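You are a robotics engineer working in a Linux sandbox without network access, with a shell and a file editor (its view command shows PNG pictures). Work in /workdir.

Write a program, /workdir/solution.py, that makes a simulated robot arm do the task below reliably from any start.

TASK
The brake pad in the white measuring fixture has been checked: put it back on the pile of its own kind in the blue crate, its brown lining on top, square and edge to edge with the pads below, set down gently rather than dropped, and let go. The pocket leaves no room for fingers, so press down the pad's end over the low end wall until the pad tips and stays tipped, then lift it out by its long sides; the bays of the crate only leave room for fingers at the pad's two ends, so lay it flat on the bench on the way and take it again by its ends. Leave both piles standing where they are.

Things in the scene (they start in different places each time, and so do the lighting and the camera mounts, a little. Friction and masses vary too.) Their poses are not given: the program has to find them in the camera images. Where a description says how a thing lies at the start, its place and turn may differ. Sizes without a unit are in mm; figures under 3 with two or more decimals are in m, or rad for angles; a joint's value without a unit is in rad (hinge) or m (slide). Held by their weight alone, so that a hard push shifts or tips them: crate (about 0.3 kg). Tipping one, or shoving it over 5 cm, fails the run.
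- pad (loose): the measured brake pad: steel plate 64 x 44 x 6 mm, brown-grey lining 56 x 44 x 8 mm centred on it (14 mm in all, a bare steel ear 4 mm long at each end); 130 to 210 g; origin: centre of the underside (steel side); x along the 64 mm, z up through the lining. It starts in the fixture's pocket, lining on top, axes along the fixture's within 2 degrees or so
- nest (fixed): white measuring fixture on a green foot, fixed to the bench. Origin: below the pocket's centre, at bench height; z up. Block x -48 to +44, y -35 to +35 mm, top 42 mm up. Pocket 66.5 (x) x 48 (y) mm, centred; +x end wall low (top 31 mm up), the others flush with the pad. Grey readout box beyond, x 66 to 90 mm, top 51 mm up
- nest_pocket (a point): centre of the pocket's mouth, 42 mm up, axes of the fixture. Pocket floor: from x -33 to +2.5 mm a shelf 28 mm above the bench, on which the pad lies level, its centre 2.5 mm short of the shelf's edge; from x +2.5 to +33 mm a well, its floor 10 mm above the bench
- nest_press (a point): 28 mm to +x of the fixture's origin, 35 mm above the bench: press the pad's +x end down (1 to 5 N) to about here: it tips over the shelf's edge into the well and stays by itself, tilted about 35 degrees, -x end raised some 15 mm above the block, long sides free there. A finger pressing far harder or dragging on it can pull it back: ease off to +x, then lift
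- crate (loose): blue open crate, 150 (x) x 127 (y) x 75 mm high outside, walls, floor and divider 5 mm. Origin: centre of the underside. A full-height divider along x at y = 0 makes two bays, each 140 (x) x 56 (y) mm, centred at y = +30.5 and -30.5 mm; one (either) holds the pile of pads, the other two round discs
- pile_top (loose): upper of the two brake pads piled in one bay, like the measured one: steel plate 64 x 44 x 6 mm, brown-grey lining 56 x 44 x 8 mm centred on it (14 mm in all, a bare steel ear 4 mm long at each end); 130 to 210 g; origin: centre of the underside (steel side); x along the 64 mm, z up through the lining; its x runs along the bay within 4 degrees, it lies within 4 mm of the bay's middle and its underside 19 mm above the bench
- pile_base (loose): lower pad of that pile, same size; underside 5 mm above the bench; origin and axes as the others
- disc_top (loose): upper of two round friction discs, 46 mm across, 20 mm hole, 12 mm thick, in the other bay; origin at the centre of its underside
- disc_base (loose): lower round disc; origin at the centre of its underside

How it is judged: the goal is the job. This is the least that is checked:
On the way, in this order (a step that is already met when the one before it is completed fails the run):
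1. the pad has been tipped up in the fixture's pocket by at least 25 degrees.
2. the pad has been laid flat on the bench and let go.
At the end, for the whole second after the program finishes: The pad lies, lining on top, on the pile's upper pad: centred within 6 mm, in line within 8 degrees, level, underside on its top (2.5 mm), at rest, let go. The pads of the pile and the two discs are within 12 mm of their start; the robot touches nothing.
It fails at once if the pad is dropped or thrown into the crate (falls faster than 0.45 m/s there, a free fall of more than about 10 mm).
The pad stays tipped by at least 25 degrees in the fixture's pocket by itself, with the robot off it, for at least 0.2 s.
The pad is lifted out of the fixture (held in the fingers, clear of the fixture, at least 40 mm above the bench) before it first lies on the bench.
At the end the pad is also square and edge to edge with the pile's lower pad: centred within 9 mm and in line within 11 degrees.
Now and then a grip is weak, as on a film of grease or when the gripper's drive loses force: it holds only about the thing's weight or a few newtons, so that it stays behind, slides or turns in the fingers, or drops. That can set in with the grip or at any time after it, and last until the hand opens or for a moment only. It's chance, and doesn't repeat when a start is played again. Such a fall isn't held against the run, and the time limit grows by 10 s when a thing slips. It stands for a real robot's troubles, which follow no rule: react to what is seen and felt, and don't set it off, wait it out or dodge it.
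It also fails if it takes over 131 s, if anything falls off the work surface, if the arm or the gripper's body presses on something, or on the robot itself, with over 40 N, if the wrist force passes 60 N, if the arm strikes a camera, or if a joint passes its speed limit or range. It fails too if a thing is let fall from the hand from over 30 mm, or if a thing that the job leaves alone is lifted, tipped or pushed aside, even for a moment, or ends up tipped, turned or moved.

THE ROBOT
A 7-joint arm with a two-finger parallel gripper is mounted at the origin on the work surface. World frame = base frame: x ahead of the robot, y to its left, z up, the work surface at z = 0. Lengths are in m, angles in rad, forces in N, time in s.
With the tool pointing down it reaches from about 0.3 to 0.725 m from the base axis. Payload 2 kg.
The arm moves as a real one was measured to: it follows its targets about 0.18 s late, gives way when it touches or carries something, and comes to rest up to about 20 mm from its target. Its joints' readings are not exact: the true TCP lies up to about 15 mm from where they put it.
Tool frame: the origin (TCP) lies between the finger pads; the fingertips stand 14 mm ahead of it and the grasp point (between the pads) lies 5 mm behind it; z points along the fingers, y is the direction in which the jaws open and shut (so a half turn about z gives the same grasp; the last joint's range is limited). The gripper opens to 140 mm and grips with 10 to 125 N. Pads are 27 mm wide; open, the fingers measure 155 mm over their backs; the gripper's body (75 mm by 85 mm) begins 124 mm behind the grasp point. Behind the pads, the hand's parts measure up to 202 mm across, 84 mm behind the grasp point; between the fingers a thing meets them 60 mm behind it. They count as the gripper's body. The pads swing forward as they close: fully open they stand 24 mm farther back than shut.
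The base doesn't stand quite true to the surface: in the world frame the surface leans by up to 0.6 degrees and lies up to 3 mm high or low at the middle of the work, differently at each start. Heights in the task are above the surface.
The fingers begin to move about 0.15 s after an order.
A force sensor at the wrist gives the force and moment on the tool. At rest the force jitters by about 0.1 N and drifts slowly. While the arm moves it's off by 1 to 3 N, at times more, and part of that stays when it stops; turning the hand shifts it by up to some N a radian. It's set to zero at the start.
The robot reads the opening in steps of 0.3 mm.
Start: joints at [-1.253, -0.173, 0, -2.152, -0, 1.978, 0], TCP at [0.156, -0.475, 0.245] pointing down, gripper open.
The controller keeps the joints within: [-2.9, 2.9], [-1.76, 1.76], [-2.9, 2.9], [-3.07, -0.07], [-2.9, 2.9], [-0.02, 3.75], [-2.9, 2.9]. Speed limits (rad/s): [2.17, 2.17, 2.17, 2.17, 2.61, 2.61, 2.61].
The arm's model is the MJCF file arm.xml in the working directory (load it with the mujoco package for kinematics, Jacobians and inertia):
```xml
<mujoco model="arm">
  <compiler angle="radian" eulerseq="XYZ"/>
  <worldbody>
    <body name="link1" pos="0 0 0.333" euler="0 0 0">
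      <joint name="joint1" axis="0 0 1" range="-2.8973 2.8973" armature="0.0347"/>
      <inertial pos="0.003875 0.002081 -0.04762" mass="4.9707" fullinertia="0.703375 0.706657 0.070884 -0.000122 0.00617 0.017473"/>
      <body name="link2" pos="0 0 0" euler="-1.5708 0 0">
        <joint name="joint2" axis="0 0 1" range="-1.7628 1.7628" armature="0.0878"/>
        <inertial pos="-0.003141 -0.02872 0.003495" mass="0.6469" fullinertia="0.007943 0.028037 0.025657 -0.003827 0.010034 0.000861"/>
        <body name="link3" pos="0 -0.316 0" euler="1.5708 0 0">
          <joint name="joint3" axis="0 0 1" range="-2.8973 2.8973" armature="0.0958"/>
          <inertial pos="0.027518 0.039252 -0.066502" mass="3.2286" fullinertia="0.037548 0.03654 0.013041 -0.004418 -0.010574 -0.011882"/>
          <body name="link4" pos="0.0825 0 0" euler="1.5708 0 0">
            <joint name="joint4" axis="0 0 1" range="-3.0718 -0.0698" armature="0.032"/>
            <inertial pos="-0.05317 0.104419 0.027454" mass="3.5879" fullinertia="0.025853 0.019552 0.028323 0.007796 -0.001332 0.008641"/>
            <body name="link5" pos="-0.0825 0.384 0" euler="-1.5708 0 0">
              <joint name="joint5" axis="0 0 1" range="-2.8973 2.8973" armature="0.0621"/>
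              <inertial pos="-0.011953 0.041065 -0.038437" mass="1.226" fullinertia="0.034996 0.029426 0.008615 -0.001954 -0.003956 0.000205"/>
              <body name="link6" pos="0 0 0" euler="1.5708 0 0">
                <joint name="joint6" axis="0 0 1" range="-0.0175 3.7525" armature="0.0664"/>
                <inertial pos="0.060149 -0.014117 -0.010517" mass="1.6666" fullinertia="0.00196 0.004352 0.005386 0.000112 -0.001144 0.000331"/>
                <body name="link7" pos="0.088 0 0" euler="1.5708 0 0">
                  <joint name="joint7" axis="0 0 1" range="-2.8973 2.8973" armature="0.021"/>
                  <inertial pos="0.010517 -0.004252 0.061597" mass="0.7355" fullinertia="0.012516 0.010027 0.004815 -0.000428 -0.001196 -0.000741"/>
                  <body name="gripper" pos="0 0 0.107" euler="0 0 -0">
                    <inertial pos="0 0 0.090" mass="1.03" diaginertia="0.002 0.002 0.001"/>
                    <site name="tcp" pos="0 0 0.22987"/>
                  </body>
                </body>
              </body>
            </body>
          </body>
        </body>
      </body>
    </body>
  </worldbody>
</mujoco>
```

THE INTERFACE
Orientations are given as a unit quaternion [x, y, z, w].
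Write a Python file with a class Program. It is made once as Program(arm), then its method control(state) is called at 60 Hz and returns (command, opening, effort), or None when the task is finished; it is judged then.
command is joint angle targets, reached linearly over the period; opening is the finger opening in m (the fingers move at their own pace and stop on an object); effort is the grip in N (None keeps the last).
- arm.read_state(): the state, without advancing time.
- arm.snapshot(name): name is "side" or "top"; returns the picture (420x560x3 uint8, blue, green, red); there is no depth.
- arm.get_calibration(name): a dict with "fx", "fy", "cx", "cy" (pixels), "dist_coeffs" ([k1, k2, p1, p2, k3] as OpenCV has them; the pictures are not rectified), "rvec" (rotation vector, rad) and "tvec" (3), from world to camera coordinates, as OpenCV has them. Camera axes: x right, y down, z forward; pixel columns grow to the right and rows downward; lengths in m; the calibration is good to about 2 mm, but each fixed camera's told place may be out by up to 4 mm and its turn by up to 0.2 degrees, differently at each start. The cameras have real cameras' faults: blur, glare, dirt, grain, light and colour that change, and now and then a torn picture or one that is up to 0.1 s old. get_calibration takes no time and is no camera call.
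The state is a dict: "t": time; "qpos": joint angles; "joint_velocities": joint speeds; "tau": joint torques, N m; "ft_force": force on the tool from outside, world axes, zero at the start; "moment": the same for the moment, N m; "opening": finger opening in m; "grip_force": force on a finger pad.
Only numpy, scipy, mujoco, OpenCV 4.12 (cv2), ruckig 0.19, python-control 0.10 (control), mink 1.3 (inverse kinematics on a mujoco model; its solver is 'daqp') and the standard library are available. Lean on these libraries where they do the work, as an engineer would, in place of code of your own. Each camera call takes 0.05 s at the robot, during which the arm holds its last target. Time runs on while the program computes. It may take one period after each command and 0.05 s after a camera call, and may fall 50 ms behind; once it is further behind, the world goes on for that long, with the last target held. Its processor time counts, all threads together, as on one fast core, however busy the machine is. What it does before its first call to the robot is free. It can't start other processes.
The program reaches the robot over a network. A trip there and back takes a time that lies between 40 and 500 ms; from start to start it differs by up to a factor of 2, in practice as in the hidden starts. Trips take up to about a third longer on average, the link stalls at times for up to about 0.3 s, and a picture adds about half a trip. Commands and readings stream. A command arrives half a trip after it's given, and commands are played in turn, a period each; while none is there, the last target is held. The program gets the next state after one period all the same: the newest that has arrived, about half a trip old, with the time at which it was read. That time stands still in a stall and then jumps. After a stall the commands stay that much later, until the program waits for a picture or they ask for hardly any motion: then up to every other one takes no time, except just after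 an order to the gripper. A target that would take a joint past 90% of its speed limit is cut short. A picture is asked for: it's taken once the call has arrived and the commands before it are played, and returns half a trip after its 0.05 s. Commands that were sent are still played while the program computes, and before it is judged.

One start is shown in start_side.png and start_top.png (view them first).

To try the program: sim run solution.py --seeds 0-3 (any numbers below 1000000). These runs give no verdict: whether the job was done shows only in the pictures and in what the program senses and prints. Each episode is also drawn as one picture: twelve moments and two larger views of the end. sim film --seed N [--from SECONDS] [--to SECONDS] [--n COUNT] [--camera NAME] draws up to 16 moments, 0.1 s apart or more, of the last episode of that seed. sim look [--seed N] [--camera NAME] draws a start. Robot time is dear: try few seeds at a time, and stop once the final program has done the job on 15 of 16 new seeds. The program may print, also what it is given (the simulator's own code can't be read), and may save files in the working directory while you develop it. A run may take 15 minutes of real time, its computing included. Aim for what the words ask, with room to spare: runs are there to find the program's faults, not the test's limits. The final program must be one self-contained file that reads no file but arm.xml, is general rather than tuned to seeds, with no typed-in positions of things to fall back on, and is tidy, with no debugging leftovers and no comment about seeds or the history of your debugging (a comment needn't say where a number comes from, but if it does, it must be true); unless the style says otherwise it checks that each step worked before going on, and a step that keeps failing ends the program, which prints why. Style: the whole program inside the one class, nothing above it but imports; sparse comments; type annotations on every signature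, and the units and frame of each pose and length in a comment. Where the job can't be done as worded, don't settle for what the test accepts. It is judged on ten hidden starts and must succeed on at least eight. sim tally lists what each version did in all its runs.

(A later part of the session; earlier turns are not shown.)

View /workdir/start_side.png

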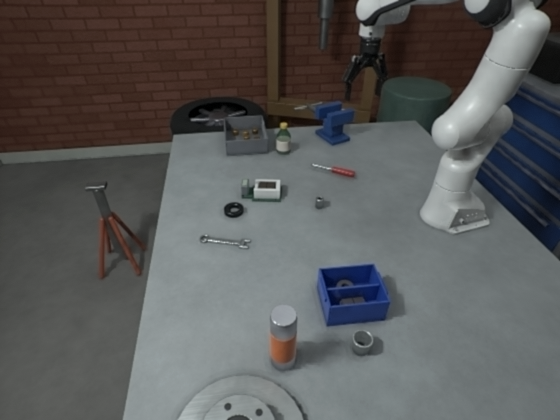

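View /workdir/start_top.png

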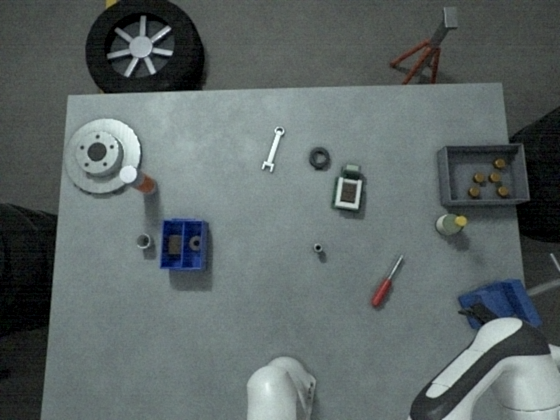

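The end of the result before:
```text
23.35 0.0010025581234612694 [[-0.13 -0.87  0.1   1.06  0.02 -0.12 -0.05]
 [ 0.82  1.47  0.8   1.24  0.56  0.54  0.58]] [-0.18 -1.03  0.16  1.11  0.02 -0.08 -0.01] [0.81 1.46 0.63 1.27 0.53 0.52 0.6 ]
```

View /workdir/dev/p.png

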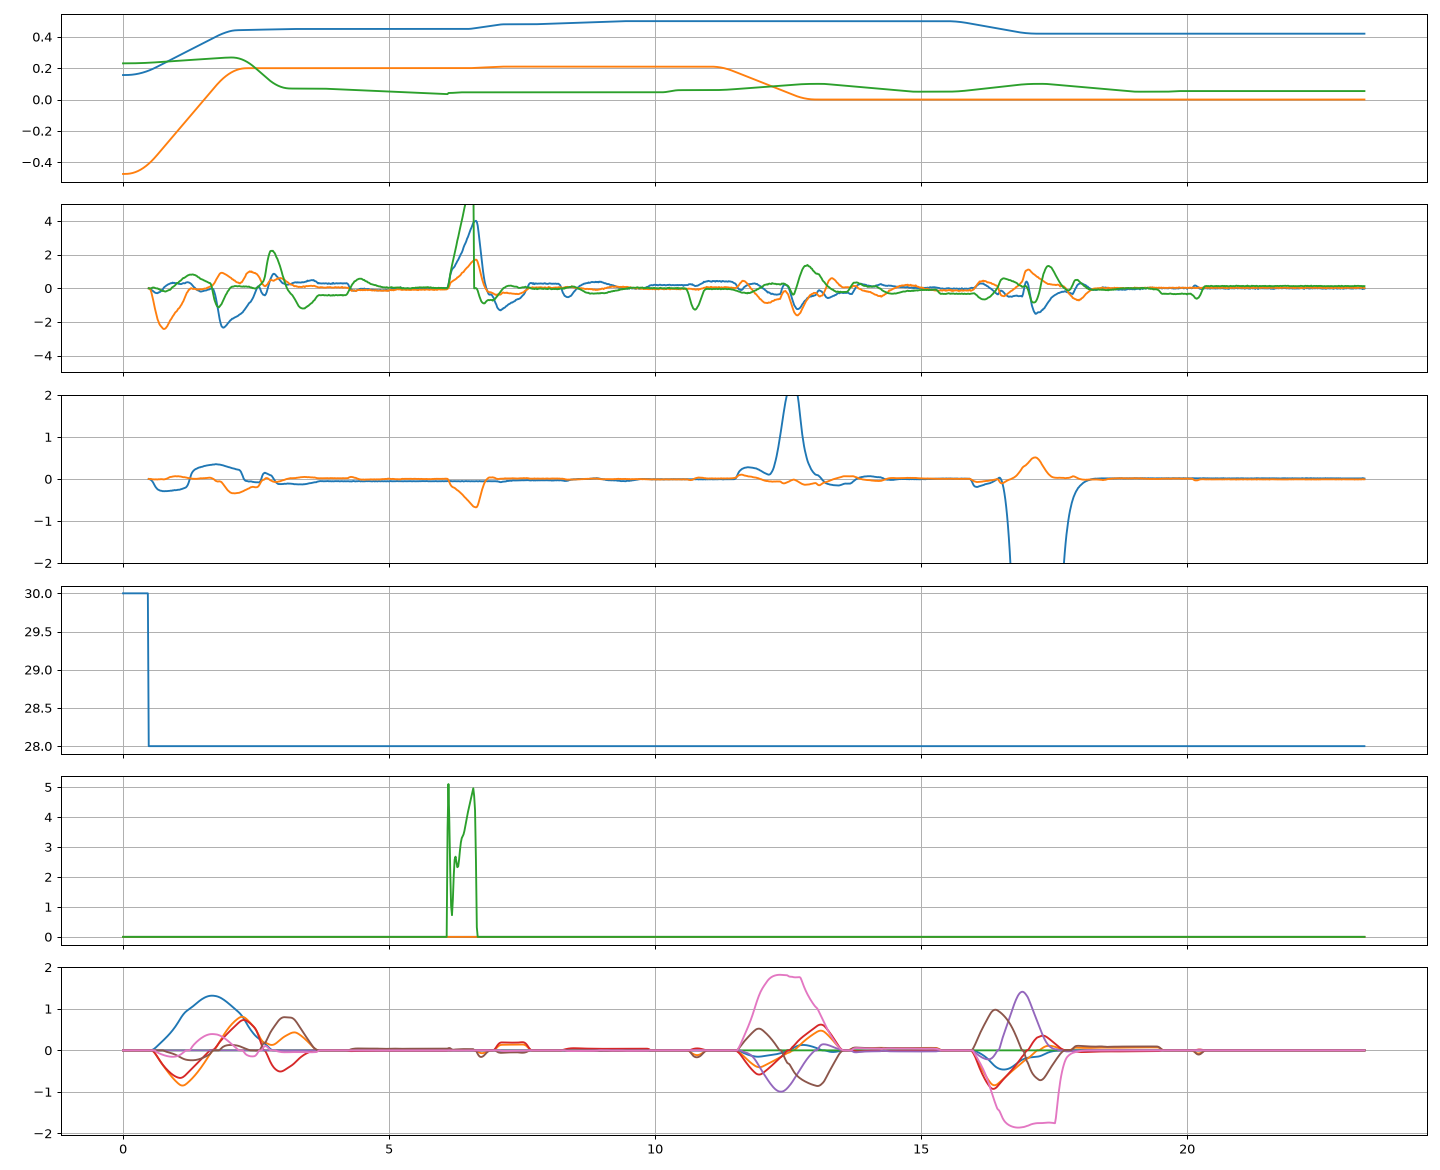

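```bash
cd /workdir; python - <<'E'
s=open('solution.py').read()
s=s.replace("self.plan.max_velocity = [speed] * 3 + [1.2, 0.8]","self.plan.max_velocity = [speed] * 3 + [1.0, 0.7]")
s=s.replace("np.clip(command - self.sent[0], -1.8 * self.DT, 1.8 * self.DT)","np.clip(command - self.sent[0], -self.MAX_STEP, self.MAX_STEP)")
s=s.replace('''* 1e-3  # rad

''','''* 1e-3  # rad
    MAX_STEP = 0.85 * np.array([2.17] * 4 + [2.61] * 3) * DT  # rad per period

    # Box models in each thing's own frame: x0, x1, y0, y1, z0, z1 (mm), and a paint number.
    PAD = [(-32, 32, -22, 22, 0, 6, 0), (-28, -1, -22, 22, 6, 14, 1), (1, 28, -22, 22, 6, 14, 1),
           (-1, 1, -22, 22, 6, 13.5, 2)]
    NEST = [(-48, 44, 24, 35, 6, 42, 3), (-48, 44, -35, -24, 6, 42, 3), (-48, -33.25, -24, 24, 6, 42, 3),
            (33.25, 44, -24, 24, 6, 31, 4), (-33.25, 2.5, -24, 24, 6, 28, 5), (2.5, 33.25, -24, 24, 6, 10, 5),
            (66, 90, -26, 26, 6, 50, 6), (70, 86, -20, 20, 50, 51, 8),
            (-51, 47, -47, 47, 0, 6, 7), (47, 92, -32, 32, 0, 6, 7)]
    CRATE = [(-75, 75, 58.5, 63.5, 0, 75, 3), (-75, 75, -63.5, -58.5, 0, 75, 4), (-75, 75, -2.5, 2.5, 0, 75, 5),
             (70, 75, -58.5, 58.5, 0, 75, 6), (-75, -70, -58.5, 58.5, 0, 75, 7),
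             (-70, 70, -58.5, 0, 0, 5, 8), (-70, 70, 0, 58.5, 0, 5, 9),
             (-79, -75, -28, 28, 58, 66, 10), (75, 79, -28, 28, 58, 66, 11)]
    CRATE_SURROUNDINGS = [(-25, 25, 8.5, 52.5, 5, 31, 12), (-25, 25, -52.5, -8.5, 5, 31, 13),
                          (-150, 0, 63.5, 150, -1, 0, 14), (0, 150, 63.5, 150, -1, 0, 15),
                          (-150, 0, -150, -63.5, -1, 0, 16), (0, 150, -150, -63.5, -1, 0, 17),
                          (75, 150, -63.5, 63.5, -1, 0, 18)]
    BLUR = (0.85, 2.5, 2.5)  # pixels: the camera blurs colour far more than brightness
    CELL = 0.003  # m, grid of the bench map
    MAP_X, MAP_Y = np.arange(0.15, 0.85, CELL), np.arange(-0.6, 0.6, CELL)  # m, scene

    NEST_TOP = 0.042  # m above the bench
    PILE_TOP = 0.033  # m above the bench
    RIM = 0.075  # m above the bench
    TILT = np.radians(36.0)  # of the tipped pad
    UP = np.array([0.0, 0.0, 1.0])

''')
s=s.replace('''        self.arm = arm
''','''        self.arm = arm
        self.camera = arm.get_calibration("top")
        self.camera_axes = cv2.Rodrigues(np.asarray(self.camera["rvec"], dtype=float))[0]
        self.eye = -self.camera_axes.T @ self.camera["tvec"]
        self.lens = np.array([[self.camera["fx"], 0, self.camera["cx"]],
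                              [0, self.camera["fy"], self.camera["cy"]], [0, 0, 1]])
        grid = np.stack(np.meshgrid(self.MAP_X, self.MAP_Y, indexing="ij"), axis=-1)
        self.map_pixels = {z: self._project(np.dstack([grid, np.full(grid.shape[:2], z)]))
                           for z in (0.01, self.NEST_TOP)}
        self.grid = grid

''')
s+='''
    def _fingers(self, opening: float) -> Steps:
        """Open or close the empty fingers (m) and wait for it."""
        self.opening = opening
        for _ in range(120):
            yield from self._tick()
            if abs(self.state["opening"] - opening) < 0.002:
                return

    def _close(self, width: float, effort: float) -> Steps:
        """Close gently on something of that width (m); True if it is there."""
        self.effort, self.touching = effort, True
        while self.opening > width - 0.006:
            self.opening -= 0.05 * self.DT
            yield
        self.opening = width - 0.025
        yield from self._wait((self.lag + 6) * self.DT)
        still = 0
        for _ in range(90):
            before = self.state
            yield
            if self.state["t"] > before["t"]:
                still = still + 1 if abs(self.state["opening"] - before["opening"]) < 0.0002 else 0
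            if still >= 8 and self.state["opening"] < width + 0.01:
                break
        return abs(self.state["opening"] - width) < 0.003

    def _let_go(self, opening: float) -> Steps:
        """Open the fingers gently to the opening (m)."""
        self.held_width, self.load = None, 0.0
        self.opening = self.state["opening"]
        while self.opening < opening:
            self.opening = min(self.opening + 0.06 * self.DT, opening)
            yield
        yield from self._fingers(opening)
        self.touching = False

    # ---- Vision ----

    def _project(self, points: np.ndarray) -> np.ndarray:
        """Top camera pixels of scene points."""
        pixels = cv2.projectPoints(points.reshape(-1, 3), self.camera["rvec"], self.camera["tvec"],
                                   self.lens, self.camera["dist_coeffs"])[0]
        return pixels.reshape(*points.shape[:-1], 2).astype(np.float32)

    def _picture(self, shots: int = 3) -> np.ndarray:
        """Median of some top pictures as brightness, blueness and redness, with the bench grey at 1."""
        frames = []
        for _ in range(shots):
            frame = self.arm.snapshot("top").astype(np.float32)
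            bench = cv2.remap(frame, self.map_pixels[0.01][40:-40:4, 40:-40:4], None, cv2.INTER_LINEAR)
            frames.append(frame / np.median(bench.reshape(-1, 3), axis=0))
        picture = np.median(frames, axis=0)
        luma = picture @ np.float32([0.114, 0.587, 0.299])
        return np.dstack([luma, picture[..., 0] - luma, picture[..., 2] - luma])

    def _map(self, picture: np.ndarray, z: float) -> np.ndarray:
        return cv2.remap(picture, self.map_pixels[z], None, cv2.INTER_LINEAR, borderMode=cv2.BORDER_REPLICATE)

    def _window(self, picture: np.ndarray, frame: np.ndarray, box: Sequence[float], margin: int) -> dict:
        """The pixels that show a box (mm, in the frame), with eight sight rays through each."""
        corners = np.array([[x, y, z] for x in box[0:2] for y in box[2:4] for z in box[4:6]]) / 1000
        outline = np.round(self._project(corners @ frame[:3, :3].T + frame[:3, 3])).astype(np.int32)
        low = np.maximum(outline.min(axis=0) - margin - 4, 0)
        high = np.minimum(outline.max(axis=0) + margin + 5, picture.shape[1::-1])
        pixels = np.stack(np.meshgrid(np.arange(low[0], high[0]), np.arange(low[1], high[1])), axis=-1)
        spread = (np.c_[np.arange(8), 3 * np.arange(8) % 8] - 3.5) / 8
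        rays = cv2.undistortPoints((pixels.reshape(-1, 1, 2) + spread).reshape(-1, 1, 2),
                                   self.lens, self.camera["dist_coeffs"])[:, 0]
        mask = cv2.fillConvexPoly(np.zeros(pixels.shape[:2], np.uint8), cv2.convexHull(outline - low), 1)
        mask = cv2.dilate(mask, cv2.getStructuringElement(cv2.MORPH_ELLIPSE, (2 * margin + 1,) * 2)) > 0
        values = picture[low[1]:high[1], low[0]:high[0]][mask]
        return {"rays": (self.camera_axes.T @ np.r_[rays.T, np.ones((1, len(rays)))]).astype(np.float32),
                "mask": mask, "values": values - values.mean(axis=0)}

    def _render(self, window: dict, things: list[tuple[np.ndarray, list]]) -> np.ndarray:
        """Share of each pixel taken by each paint's x, y and z faces, for (frame, boxes) things."""
        count = window["rays"].shape[1]
        depth, face = np.full(count, np.inf, np.float32), np.zeros(count, np.int64)
        for frame, boxes in things:
            eye = frame[:3, :3].T @ (self.eye - frame[:3, 3]) * 1000
            inverse = 1 / (frame[:3, :3].T.astype(np.float32) @ window["rays"] + np.float32(1e-12))
            for box in boxes:
                planes = (np.reshape(box[:6], (3, 2)) - eye[:, None]).astype(np.float32)
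                first, second = planes[:, :1] * inverse, planes[:, 1:] * inverse
                entries = np.minimum(first, second)
                entry = entries.max(axis=0)
                hit = np.flatnonzero((entry < np.maximum(first, second).min(axis=0)) & (entry < depth))
                depth[hit], face[hit] = entry[hit], 1 + 3 * box[6] + entries[:, hit].argmax(axis=0)
        faces = 4 + 3 * max(box[6] for _, boxes in things for box in boxes)
        shares = np.bincount(np.arange(count) // 8 * faces + face, minlength=count // 8 * faces)
        return shares.reshape(*window["mask"].shape, faces).astype(np.float32) / 8

    def _fit(self, window: dict, scene: Callable[[np.ndarray], list], start: Sequence[float],
             steps: Sequence[float], rounds: int = 10, weights: Sequence[float] = (1, 1, 1)) -> tuple[np.ndarray, np.ndarray]:
        """Robust Gauss-Newton fit of a scene's parameters, with each face's colour left free.

        Returns them and the share of each channel's variance that the scene explains.
        """
        guess, mask, values = np.array(start, dtype=float), window["mask"], window["values"]
        trust, explained = np.ones_like(values), np.zeros(3)
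        for turn in range(rounds + 1):
            shares = self._render(window, scene(guess))
            seen = shares.any(axis=(0, 1))
            slopes = [(self._render(window, scene(guess + step)) - self._render(window, scene(guess - step)))[..., seen] / 2
                      for step in np.diag(steps) if turn < rounds]
            blurred = {blur: cv2.GaussianBlur(shares[..., seen], (0, 0), blur)[mask] for blur in set(self.BLUR)}
            normal, pull = 0.5 * np.eye(len(guess)), np.zeros(len(guess))
            for k, blur in enumerate(self.BLUR):
                design = blurred[blur].reshape(len(values), -1)
                for _ in range(2):
                    weighted = design.T * trust[:, k]
                    solver = np.linalg.solve(weighted @ design + 0.02 * np.eye(seen.sum()), weighted)
                    colours = (solver @ values[:, k]).astype(np.float32)
                    residual = values[:, k] - design @ colours
                    noise = 2.2 * np.median(residual**2) + 1e-6
                    trust[:, k] = 1 / (1 + residual**2 / (4 * noise))
                explained[k] = 1 - residual @ residual / (values[:, k] @ values[:, k])
                if slopes:
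                    slope = np.array([cv2.GaussianBlur(s @ colours, (0, 0), blur)[mask] for s in slopes]).T
                    slope = slope - design @ (solver @ slope)
                    weighted = slope.T * trust[:, k] * weights[k] / noise / blur**2
                    normal, pull = normal + weighted @ slope, pull + weighted @ residual
            change = np.linalg.solve(normal, pull)
            guess += np.clip(1.4 * change, -3, 3) * steps
            if np.abs(change).max() < 0.06:
                break
        return guess, explained

    def _match(self, features: np.ndarray, template: np.ndarray, promise: np.ndarray, period: float) -> list[tuple[float, np.ndarray]]:
        """(score, place) of a template on a bench map near the peaks of promise, best first."""
        promise, found = promise.copy(), []
        size = np.array(template.shape[1::-1]) + 8
        for _ in range(6):
            peak = np.array(cv2.minMaxLoc(promise)[3])
            cv2.circle(promise, peak.tolist(), 12, float(promise.min()), -1)
            options = []
            for yaw in np.arange(0, period, np.radians(7.5)):
                turn = np.array([[np.cos(yaw), np.sin(yaw)], [-np.sin(yaw), np.cos(yaw)]])
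                crop = cv2.warpAffine(features, np.c_[turn, peak - turn @ (size - 1) / 2], size.tolist(),
                                      flags=cv2.INTER_LINEAR | cv2.WARP_INVERSE_MAP, borderMode=cv2.BORDER_REPLICATE)
                _, score, _, at = cv2.minMaxLoc(cv2.matchTemplate(crop, template, cv2.TM_CCOEFF_NORMED))
                centre = self.grid[0, 0] + self.CELL * (peak + turn @ (np.array(at) - 4))[::-1]
                options.append((score, np.r_[centre, yaw]))
            found.append(max(options, key=lambda option: option[0]))
        return sorted(found, key=lambda option: -option[0])

    def _template_grid(self, rows: int, columns: int) -> list[np.ndarray]:
        """x and |y| (mm, in the thing's frame) of a template's cells."""
        return np.meshgrid(np.arange(-rows, rows + 1) * self.CELL * 1000,
                           np.abs(np.arange(-columns, columns + 1)) * self.CELL * 1000, indexing="ij")

    def _find_nest(self, picture: np.ndarray) -> np.ndarray:
        luma = np.log(self._map(picture, self.NEST_TOP)[..., 0] + 0.1)
        x, y = self._template_grid(16, 14)
        lining = (np.abs(x) < 31) & (y < 23)
        block = (np.abs(x) < 46) & (y < 35) & ~lining
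        radius = np.hypot(x, y)
        ring, core = (radius > 26) & (radius < 42), radius < 20
        promise = cv2.filter2D(luma, -1, np.float32(ring / ring.sum() - core / core.sum()))
        options = []
        for _, place in self._match(luma, np.float32(0.8 * block - 0.4 * lining), promise, np.pi)[:2]:
            window = self._window(picture, self._frame(*place), (-90, 90, -35, 35, 20, 42), 3)
            for start in (place, place - [0, 0, np.pi]):
                options.append(self._fit(window, self._nest_scene, start, (0.001, 0.001, 0.02), 2))
        place = max(options, key=lambda option: option[1][0] + 0.3 * option[1][2])[0]
        window = self._window(picture, self._frame(*place), (-48, 90, -35, 35, 20, 42), 3)
        place, explained = self._fit(window, self._nest_scene, place, (0.001, 0.001, 0.02))
        if explained[0] < 0.75:
            raise self.Failed("cannot see the fixture with the pad in it")
        return np.r_[place[:2], self._wrap(place[2])]

    def _nest_scene(self, place: np.ndarray) -> list:
        return [(self._frame(*place), self.NEST), (self._frame(*place, 0.028), self.PAD)]

    def _crate_scene(self, place: np.ndarray) -> list:
        return [(self._frame(*place), self.CRATE + self.CRATE_SURROUNDINGS)]

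    def _find_crate(self, picture: np.ndarray) -> np.ndarray:
        view = self._map(picture, self.NEST_TOP)
        blue = np.clip(view[..., 1] / (view[..., 0] + 0.05) / 0.3, 0, 1)
        x, y = self._template_grid(31, 31)
        template = np.float32((np.abs(x) < 79) & (y < 68) & ~((np.abs(x) < 20) & (np.abs(y - 30) < 14)))
        place = self._match(blue, template, cv2.GaussianBlur(blue, (0, 0), 14), np.pi)[0][1]
        window = self._window(picture, self._frame(*place), (-78, 78, -75, 75, 0, 75), 4)
        options = [self._fit(window, self._crate_scene, place + [0, 0, turn], (0.001, 0.001, 0.015), 2)
                   for turn in (0, np.pi / 2)]
        place = max(options, key=lambda option: option[1].sum())[0]
        return self._refit_crate(picture, np.r_[place[:2], self._wrap(place[2], np.pi)])

    def _refit_crate(self, picture: np.ndarray, place: np.ndarray) -> np.ndarray:
        window = self._window(picture, self._frame(*place), (-78, 78, -70, 70, 0, 75), 4)
        place, explained = self._fit(window, self._crate_scene, place, (0.001, 0.001, 0.015))
        if explained[1] < 0.8:
            raise self.Failed("cannot see the crate")
        return place

    def _fit_pile(self, picture: np.ndarray, bay: float, height: float) -> tuple[np.ndarray, np.ndarray]:
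        """[x, y, yaw] in the crate's frame of a pile of that height (m) in the bay at y = bay (m)."""
        crate = self._frame(*self.crate)

        def scene(place: np.ndarray) -> list:
            return [(crate, self.CRATE)] + [(crate @ self._frame(*place, height - depth), self.PAD) for depth in (0.014, 0.028)]

        window = self._window(picture, crate @ self._frame(0, bay, 0, height), (-50, 50, -28, 28, 0, 0), 3)
        return self._fit(window, scene, (0, bay, 0), (0.001, 0.001, 0.02))

    def _find_pile(self, picture: np.ndarray) -> np.ndarray:
        """The pile's place in the crate's frame; the discs are smaller, greyer and have a hole."""
        crate, ages = self._frame(*self.crate), []
        for bay in (-0.0305, 0.0305):
            points = np.array([[x, bay + y, self.PILE_TOP, 1] for x in np.arange(-0.036, 0.037, 0.003)
                               for y in np.arange(-0.018, 0.019, 0.003)]) @ crate.T
            values = cv2.remap(picture, self._project(points[None, :, :3]), None, cv2.INTER_LINEAR)[0]
            ages.append((np.mean(values[:, 1] < 0.15 * values[:, 0]), bay))
        print(ages)
        return self._fit_pile(picture, max(ages)[1], self.PILE_TOP)[0]

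    def _find_spot(self, picture: np.ndarray) -> np.ndarray:
        """Free bench (x, y in the scene) near the pile, with room for the leaning hand."""
        luma = np.log(cv2.GaussianBlur(self._map(picture, 0.01)[..., 0], (0, 0), 1.0) + 0.1)
        edges = cv2.morphologyEx(luma, cv2.MORPH_GRADIENT, np.ones((3, 3), np.uint8))
        clear = cv2.distanceTransform(np.uint8(edges < max(0.12, 4 * np.median(edges))), cv2.DIST_L2, 5) * self.CELL
        local = np.abs((self.grid - self.crate[:2]) @ self._frame(*self.crate)[:2, :2])
        from_crate = np.linalg.norm(np.maximum(local - [0.075, 0.0635], 0), axis=-1)
        radius = np.linalg.norm(self.grid, axis=-1)
        bearings = np.arctan2([self.nest[1], self.crate[1]], [self.nest[0], self.crate[0]])
        between = np.abs(np.arctan2(self.grid[..., 1], self.grid[..., 0]) - bearings.mean()) < np.ptp(bearings) / 2
        usable = (between & (radius > 0.4) & (radius < 0.66) & (from_crate > 0.1) & (clear > 0.055)
                  & (np.linalg.norm(self.grid - self.nest[:2], axis=-1) > 0.14))
        if not usable.any():
            raise self.Failed("no free bench to lay the pad on")
        cost = np.linalg.norm(self.grid - self.crate[:2], axis=-1) + 6 * np.maximum(0.085 - clear, 0)
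        return self.grid[usable][cost[usable].argmin()]

    def _fit_loose_pad(self, picture: np.ndarray, place: np.ndarray, z: float = 0.0) -> tuple[np.ndarray, np.ndarray]:
        """Refine the place of the pad lying flat at height z (m), with its shadow as an extra unknown."""
        def scene(guess: np.ndarray) -> list:
            shadows = [(self._frame(*(guess[:2] + part * guess[3:]), guess[2], z), [(-30, 30, -22, 22, -1, 0, 3)])
                       for part in (0.5, 1)]
            return [(self._frame(*guess[:3], z), self.PAD)] + shadows

        window = self._window(picture, self._frame(*place, z), (-44, 44, -34, 34, 0, 14), 2)
        steps = (0.001, 0.001, 0.02, 0.002, 0.002)
        options = [self._fit(window, scene, np.r_[place, shadow], steps, 3)
                   for shadow in ((0.007, 0.007), (0.007, -0.007), (-0.007, 0.007), (-0.007, -0.007))]
        guess, explained = self._fit(window, scene, max(options, key=lambda option: option[1][0])[0], steps)
        return guess[:3], explained

    # ---- The job ----

    def _heading(self, point: np.ndarray, yaw: float, period: float = np.pi) -> float:
        """The equivalent of a hand yaw that keeps the last joint nearest its middle at a scene point."""
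        bearing = np.arctan2(point[1], point[0])
        return bearing + self._wrap(yaw - bearing, period)

    def _at_nest(self, x: float, y: float, z: float) -> np.ndarray:
        """Hand pose, jaws across the fixture, at a point in the fixture's frame."""
        point = (self._frame(*self.nest) @ [x, y, z, 1])[:3]
        return np.r_[point, self._heading(self.nest, self.nest[2]), 0]

    def _touch(self, direction: np.ndarray, value: float, reach: float, what: str) -> Steps:
        """Feel for a surface that stops the hand at direction @ position = value (m, scene)."""
        yield from self._settle(0.002, 0.6)
        q = yield from self._probe(direction, reach, 0.015)
        if q is None:
            raise self.Failed(f"did not feel {what}")
        self._learn(np.r_[direction, 0], value, 0.0005, q)

    def _feel_nest(self) -> Steps:
        """Touch the fixture's top, its readout box and the side of the gap over the low wall."""
        along, across = self._frame(*self.nest)[:3, :2].T
        yield from self._move(self._at_nest(-0.015, 0, 0.26), 0.4, blend=0.03)
        yield from self._rise(self.NEST_TOP + 0.02, 0.3)
        yield from self._touch(-self.UP, -self.NEST_TOP, 0.045, "the fixture's top")
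        yield from self._rise(self.NEST_TOP + 0.004)
        yield from self._move(self._at_nest(0.032, 0, self.NEST_TOP + 0.0035), 0.1)
        yield from self._touch(along, along @ self._at_nest(0.066 - self.FINGER[0], 0, 0)[:3], 0.045, "the readout box")
        for y in (0, 0.018, -0.018):
            yield from self._move(self._at_nest(0.049, y, self.NEST_TOP + 0.0035), 0.1)
            yield from self._settle(0.0015, 0.6)
            if (yield from self._probe(-self.UP, 0.009, 0.02)) is None:
                break
            yield from self._rise(self.NEST_TOP + 0.0035)
        else:
            raise self.Failed("did not find the gap over the low wall")
        yield from self._touch(across, across @ self._at_nest(0, 0.024 - self.FINGER[1], 0)[:3], 0.038, "the side wall")
        yield from self._move(self._at_nest(0.049, 0.005, self.NEST_TOP + 0.004), 0.08)

    def _tip_pad(self) -> Steps:
        x = 0.019 + self.FINGER[0]
        yield from self._move(self._at_nest(x, 0, self.NEST_TOP + 0.004), 0.08)
        yield from self._settle()
        self.touching = True
        yield from self._probe(-self.UP, 0.0125, 0.012, force=5.0)
        yield from self._move(self._at_nest(x + 0.008, 0, self.goal[2]), 0.02)
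        self.touching = False
        yield from self._rise(0.066)

    def _lift_out(self) -> Steps:
        """Take the tipped pad by its long sides; returns its frame relative to the hand's."""
        self.opening = 0.064
        grasp = self._at_nest(-0.0035, 0, self.NEST_TOP + 0.0007)
        yield from self._move(grasp + [0, 0, 0.022, 0, 0], 0.12)
        yield from self._fingers(0.064)
        yield from self._move(grasp, 0.05)
        yield from self._settle(0.0007)
        if not (yield from self._close(0.044, self.GRIP)):
            raise self.Lost
        hand = self._hand()
        pad = self._frame(*self.nest) @ self._frame(0.0025, 0, 0, 0.028, self.TILT) @ self._frame(-0.002, 0)
        self.held_width, self.load = 0.044, self.PAD_WEIGHT
        yield from self._rise(self.goal[2] + 0.035, 0.05, blend=0.008)
        self.touching = False
        yield from self._rise(0.1, 0.1, blend=0.005)
        return np.linalg.inv(self._frame(*hand[:2], grasp[3], hand[2])) @ pad

    def _lay_down(self, in_hand: np.ndarray) -> Steps:
        """Lay the held pad flat on the free spot, the hand leaning away from the crate; returns its place."""
        side = np.sign(self.spot[0] * self.crate[1] - self.spot[1] * self.crate[0])
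        place = np.r_[self.spot, np.arctan2(self.spot[1], self.spot[0]) + side * np.pi / 2]
        flip = np.sign(in_hand[0, 0])
        yaw = self._heading(place, place[2] + (flip < 0) * np.pi, 2 * np.pi)
        pose = np.r_[(self._frame(*place) @ np.linalg.inv(in_hand))[:3, 3], yaw, -flip * self.TILT]
        yield from self._move(pose + [0, 0, 0.07, 0, 0], 0.3, blend=0.01)
        yield from self._move(pose + [0, 0, 0.012, 0, 0], 0.12)
        yield from self._settle(0.002, 0.6)
        if (yield from self._probe(-self.UP, 0.03, 0.012)) is None:
            raise self.Failed("did not feel the bench under the pad")
        self.touching = True
        yield from self._wait((self.lag + 6) * self.DT)
        self.q_laid = self.state["qpos"]
        self.bench_guess = self._hand()[2] - pose[2]
        yield from self._let_go(0.066)
        return place

    def _square_up(self, place: np.ndarray) -> Steps:
        """Pinch the lying pad across, then along; returns the joint readings of both pinches."""
        yield from self._rise(self.goal[2] + 0.008, blend=0.003)
        yield from self._move([*place[:2], self.bench_guess + 0.012, self.goal[3], 0], 0.1)
        yield from self._rise(self.bench_guess + 0.004, 0.05)
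        yield from self._settle()
        if not (yield from self._close(0.044, 20.0)):
            raise self.Lost
        across = self.state["qpos"]
        yield from self._let_go(0.06)
        self.opening = 0.082
        yield from self._rise(0.024, blend=0.002)
        yield from self._move([*place[:2], 0.024, self._heading(place, place[2] + np.pi / 2), 0])
        yield from self._rise(self.bench_guess + 0.002, 0.08)
        yield from self._touch(-self.UP, self._swing(0.082), 0.025, "the bench")
        yield from self._rise(0.001 - self._swing(0.064), 0.03)
        yield from self._settle(0.0007)
        if not (yield from self._close(0.064, 20.0)):
            raise self.Lost
        along = self.state["qpos"]
        yield from self._let_go(0.082)
        return across, along

    def _stand_aside(self, point: np.ndarray) -> Steps:
        """Take the arm out of the top camera's view of a scene point, over the known-free middle."""
        sight = point[:2] + np.linspace(0, 0.5, 6)[:, None] * (self.eye[:2] - point[:2])
        bearings = np.arctan2([self.nest[1], self.crate[1]], [self.nest[0], self.crate[0]])
        options = []
        for bearing in np.linspace(bearings.min() - 0.35, bearings.max() + 0.35, 40):
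            outward = np.array([np.cos(bearing), np.sin(bearing)])
            inside = bearings.min() <= bearing <= bearings.max()
            radius = 0.42 if inside else 0.36
            gap = np.abs(sight @ [-outward[1], outward[0]]).min()
            goal = np.r_[radius * outward, 0.12 if inside else 0.25]
            options.append((np.linalg.norm(goal - self.goal[:3]) + 10 * max(0.17 - gap, 0), goal, bearing))
        _, goal, bearing = min(options, key=lambda option: option[0])
        yaw = self.goal[3] + bearing - np.arctan2(self.goal[1], self.goal[0])
        yield from self._rise(max(goal[2], self.goal[2]), 0.25, blend=0.025)
        yield from self._move([*goal, yaw, 0], 0.4)

    def _take_by_ends(self, place: np.ndarray) -> Steps:
        self.opening = 0.082
        pose = np.r_[place[:2], 0.001 - self._swing(0.064), self._heading(place, place[2] + np.pi / 2), 0]
        yield from self._move([*pose[:2], 0.11, *pose[3:]], 0.4, blend=0.02)
        yield from self._move(pose + [0, 0, 0.02, 0, 0], 0.25)
        yield from self._move(pose, 0.04)
        yield from self._settle(0.0007)
        if not (yield from self._close(0.064, self.GRIP)):
            raise self.Lost
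        self.held_width, self.load, self.touching = 0.064, self.PAD_WEIGHT, False
        return self._hand()[2]

    def _stack(self, grip_height: float) -> Steps:
        target = self._frame(*self.crate) @ [*self.pile[:2], 0, 1]
        yaw = self._heading(target, self.crate[2] + 0.5 * self.pile[2] + np.pi / 2)
        yield from self._rise(self.RIM + 0.012 + grip_height, 0.15, blend=0.03)
        yield from self._move([*target[:2], self.goal[2], yaw, 0], 0.25)
        yield from self._settle()
        yield from self._probe(-self.UP, self.goal[2] - self.PILE_TOP - grip_height - 0.008, 0.025, 3.0)
        yield from self._settle()
        q = yield from self._probe(-self.UP, 0.018, 0.008)
        self.touching = True
        print("stacked at", self._hand()[2] - grip_height, q is not None)
        yield from self._wait((self.lag + 6) * self.DT)
        yield from self._let_go(0.082)
        yield from self._rise(0.1, 0.1, blend=0.01)

    def _job(self) -> Steps:
        picture = self._picture()
        self.nest, self.crate = self._find_nest(picture), self._find_crate(picture)
        self.pile = self._find_pile(picture)
        self.spot = self._find_spot(picture)
        yield from self._feel_nest()
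        yield from self._tip_pad()
        in_hand = yield from self._lift_out()
        place = yield from self._lay_down(in_hand)
        across, along = yield from self._square_up(place)
        yield from self._stand_aside(place)
        seen, explained = self._fit_loose_pad(self._picture(), place)
        print("seen", (seen - place) * [1e3, 1e3, 57], explained)
        axes = self._frame(*seen)[:3, :3].T
        for name, q in (("laid", self.q_laid), ("across", across), ("along", along)):
            print(name, axes[:2, :2] @ (self._hand(q)[:2] - seen[:2]) * 1e3, np.degrees(self._wrap(self._hand(q)[3] - seen[2], np.pi / 2)))
        self._learn(np.r_[axes[1], 0], axes[1, :2] @ seen[:2], 0.0008, across)
        self._learn(np.r_[axes[0], 0], axes[0, :2] @ seen[:2], 0.0008, along)
        grip_height = yield from self._take_by_ends(seen)
        yield from self._stack(grip_height)
        yield from self._stand_aside(self.crate)
        picture = self._picture()
        print(self._refit_crate(picture, self.crate) - self.crate, self.pile, self._fit_pile(picture, np.sign(self.pile[1]) * 0.0305, 0.047))
'''
open('solution.py','w').write(s)
E
cat > dev/off.py <<'E'
import sys,pickle,numpy as np,time,cv2
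sys.path.insert(0,'/workdir');from solution import Program
np.set_printoptions(precision=4,suppress=True,linewidth=200)
class Arm:
    def __init__(s,d):s.d=d;s.i=-1
    def get_calibration(s,n):return s.d['cal'][n]
    def snapshot(s,n):s.i+=1;return s.d['img'][n][s.i%len(s.d['img'][n])]
if __name__=='__main__':
  ims=[]
  for s in range(10):
    P=Program(Arm(pickle.load(open(f'dev/data/s{s}.pkl','rb'))));t=time.process_time();pic=P._picture()
    P.nest=P._find_nest(pic);t1=time.process_time();P.crate=P._find_crate(pic);t2=time.process_time();P.pile=P._find_pile(pic);P.spot=P._find_spot(pic)
    print(s,P.nest,P.crate,P.pile,P.spot,round(t1-t,2),round(t2-t1,2),round(time.process_time()-t2,2))
    m=cv2.cvtColor(np.clip(P._map(pic,0.01)[...,0]*150,0,255).astype(np.uint8),cv2.COLOR_GRAY2BGR);cv2.circle(m,((P.spot-P.grid[0,0])/.003)[::-1].astype(int).tolist(),18,(0,0,255));ims.append(m[::-1,::-1])
  cv2.imwrite('dev/c1.png',np.vstack([np.hstack(ims[i:i+2]) for i in range(0,10,2)]))
E
python dev/off.py
```

View /workdir/dev/c1.png

```text
Traceback (most recent call last):
  File "/workdir/dev/off.py", line 12, in <module>
    P.nest=P._find_nest(pic);t1=time.process_time();P.crate=P._find_crate(pic);t2=time.process_time();P.pile=P._find_pile(pic);P.spot=P._find_spot(pic)
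                                                                                                             ~~~~~~~~~~~~^^^^^
  File "/workdir/solution.py", line 551, in _find_pile
    values = cv2.remap(picture, self._project(points[None, :, :3]), None, cv2.INTER_LINEAR)[0]
                                ~~~~~~~~~~~~~^^^^^^^^^^^^^^^^^^^^^
  File "/workdir/solution.py", line 379, in _project
    pixels = cv2.projectPoints(points.reshape(-1, 3), self.camera["rvec"], self.camera["tvec"],
             ~~~~~~~~~~~~~~~~~^^^^^^^^^^^^^^^^^^^^^^^^^^^^^^^^^^^^^^^^^^^^^^^^^^^^^^^^^^^^^^^^^
cv2.error: OpenCV(4.12.0) /io/opencv/modules/calib3d/src/calibration_base.cpp:1490: error: (-215:Assertion failed) npoints >= 0 && (depth == CV_32F || depth == CV_64F) in function 'projectPoints'
```

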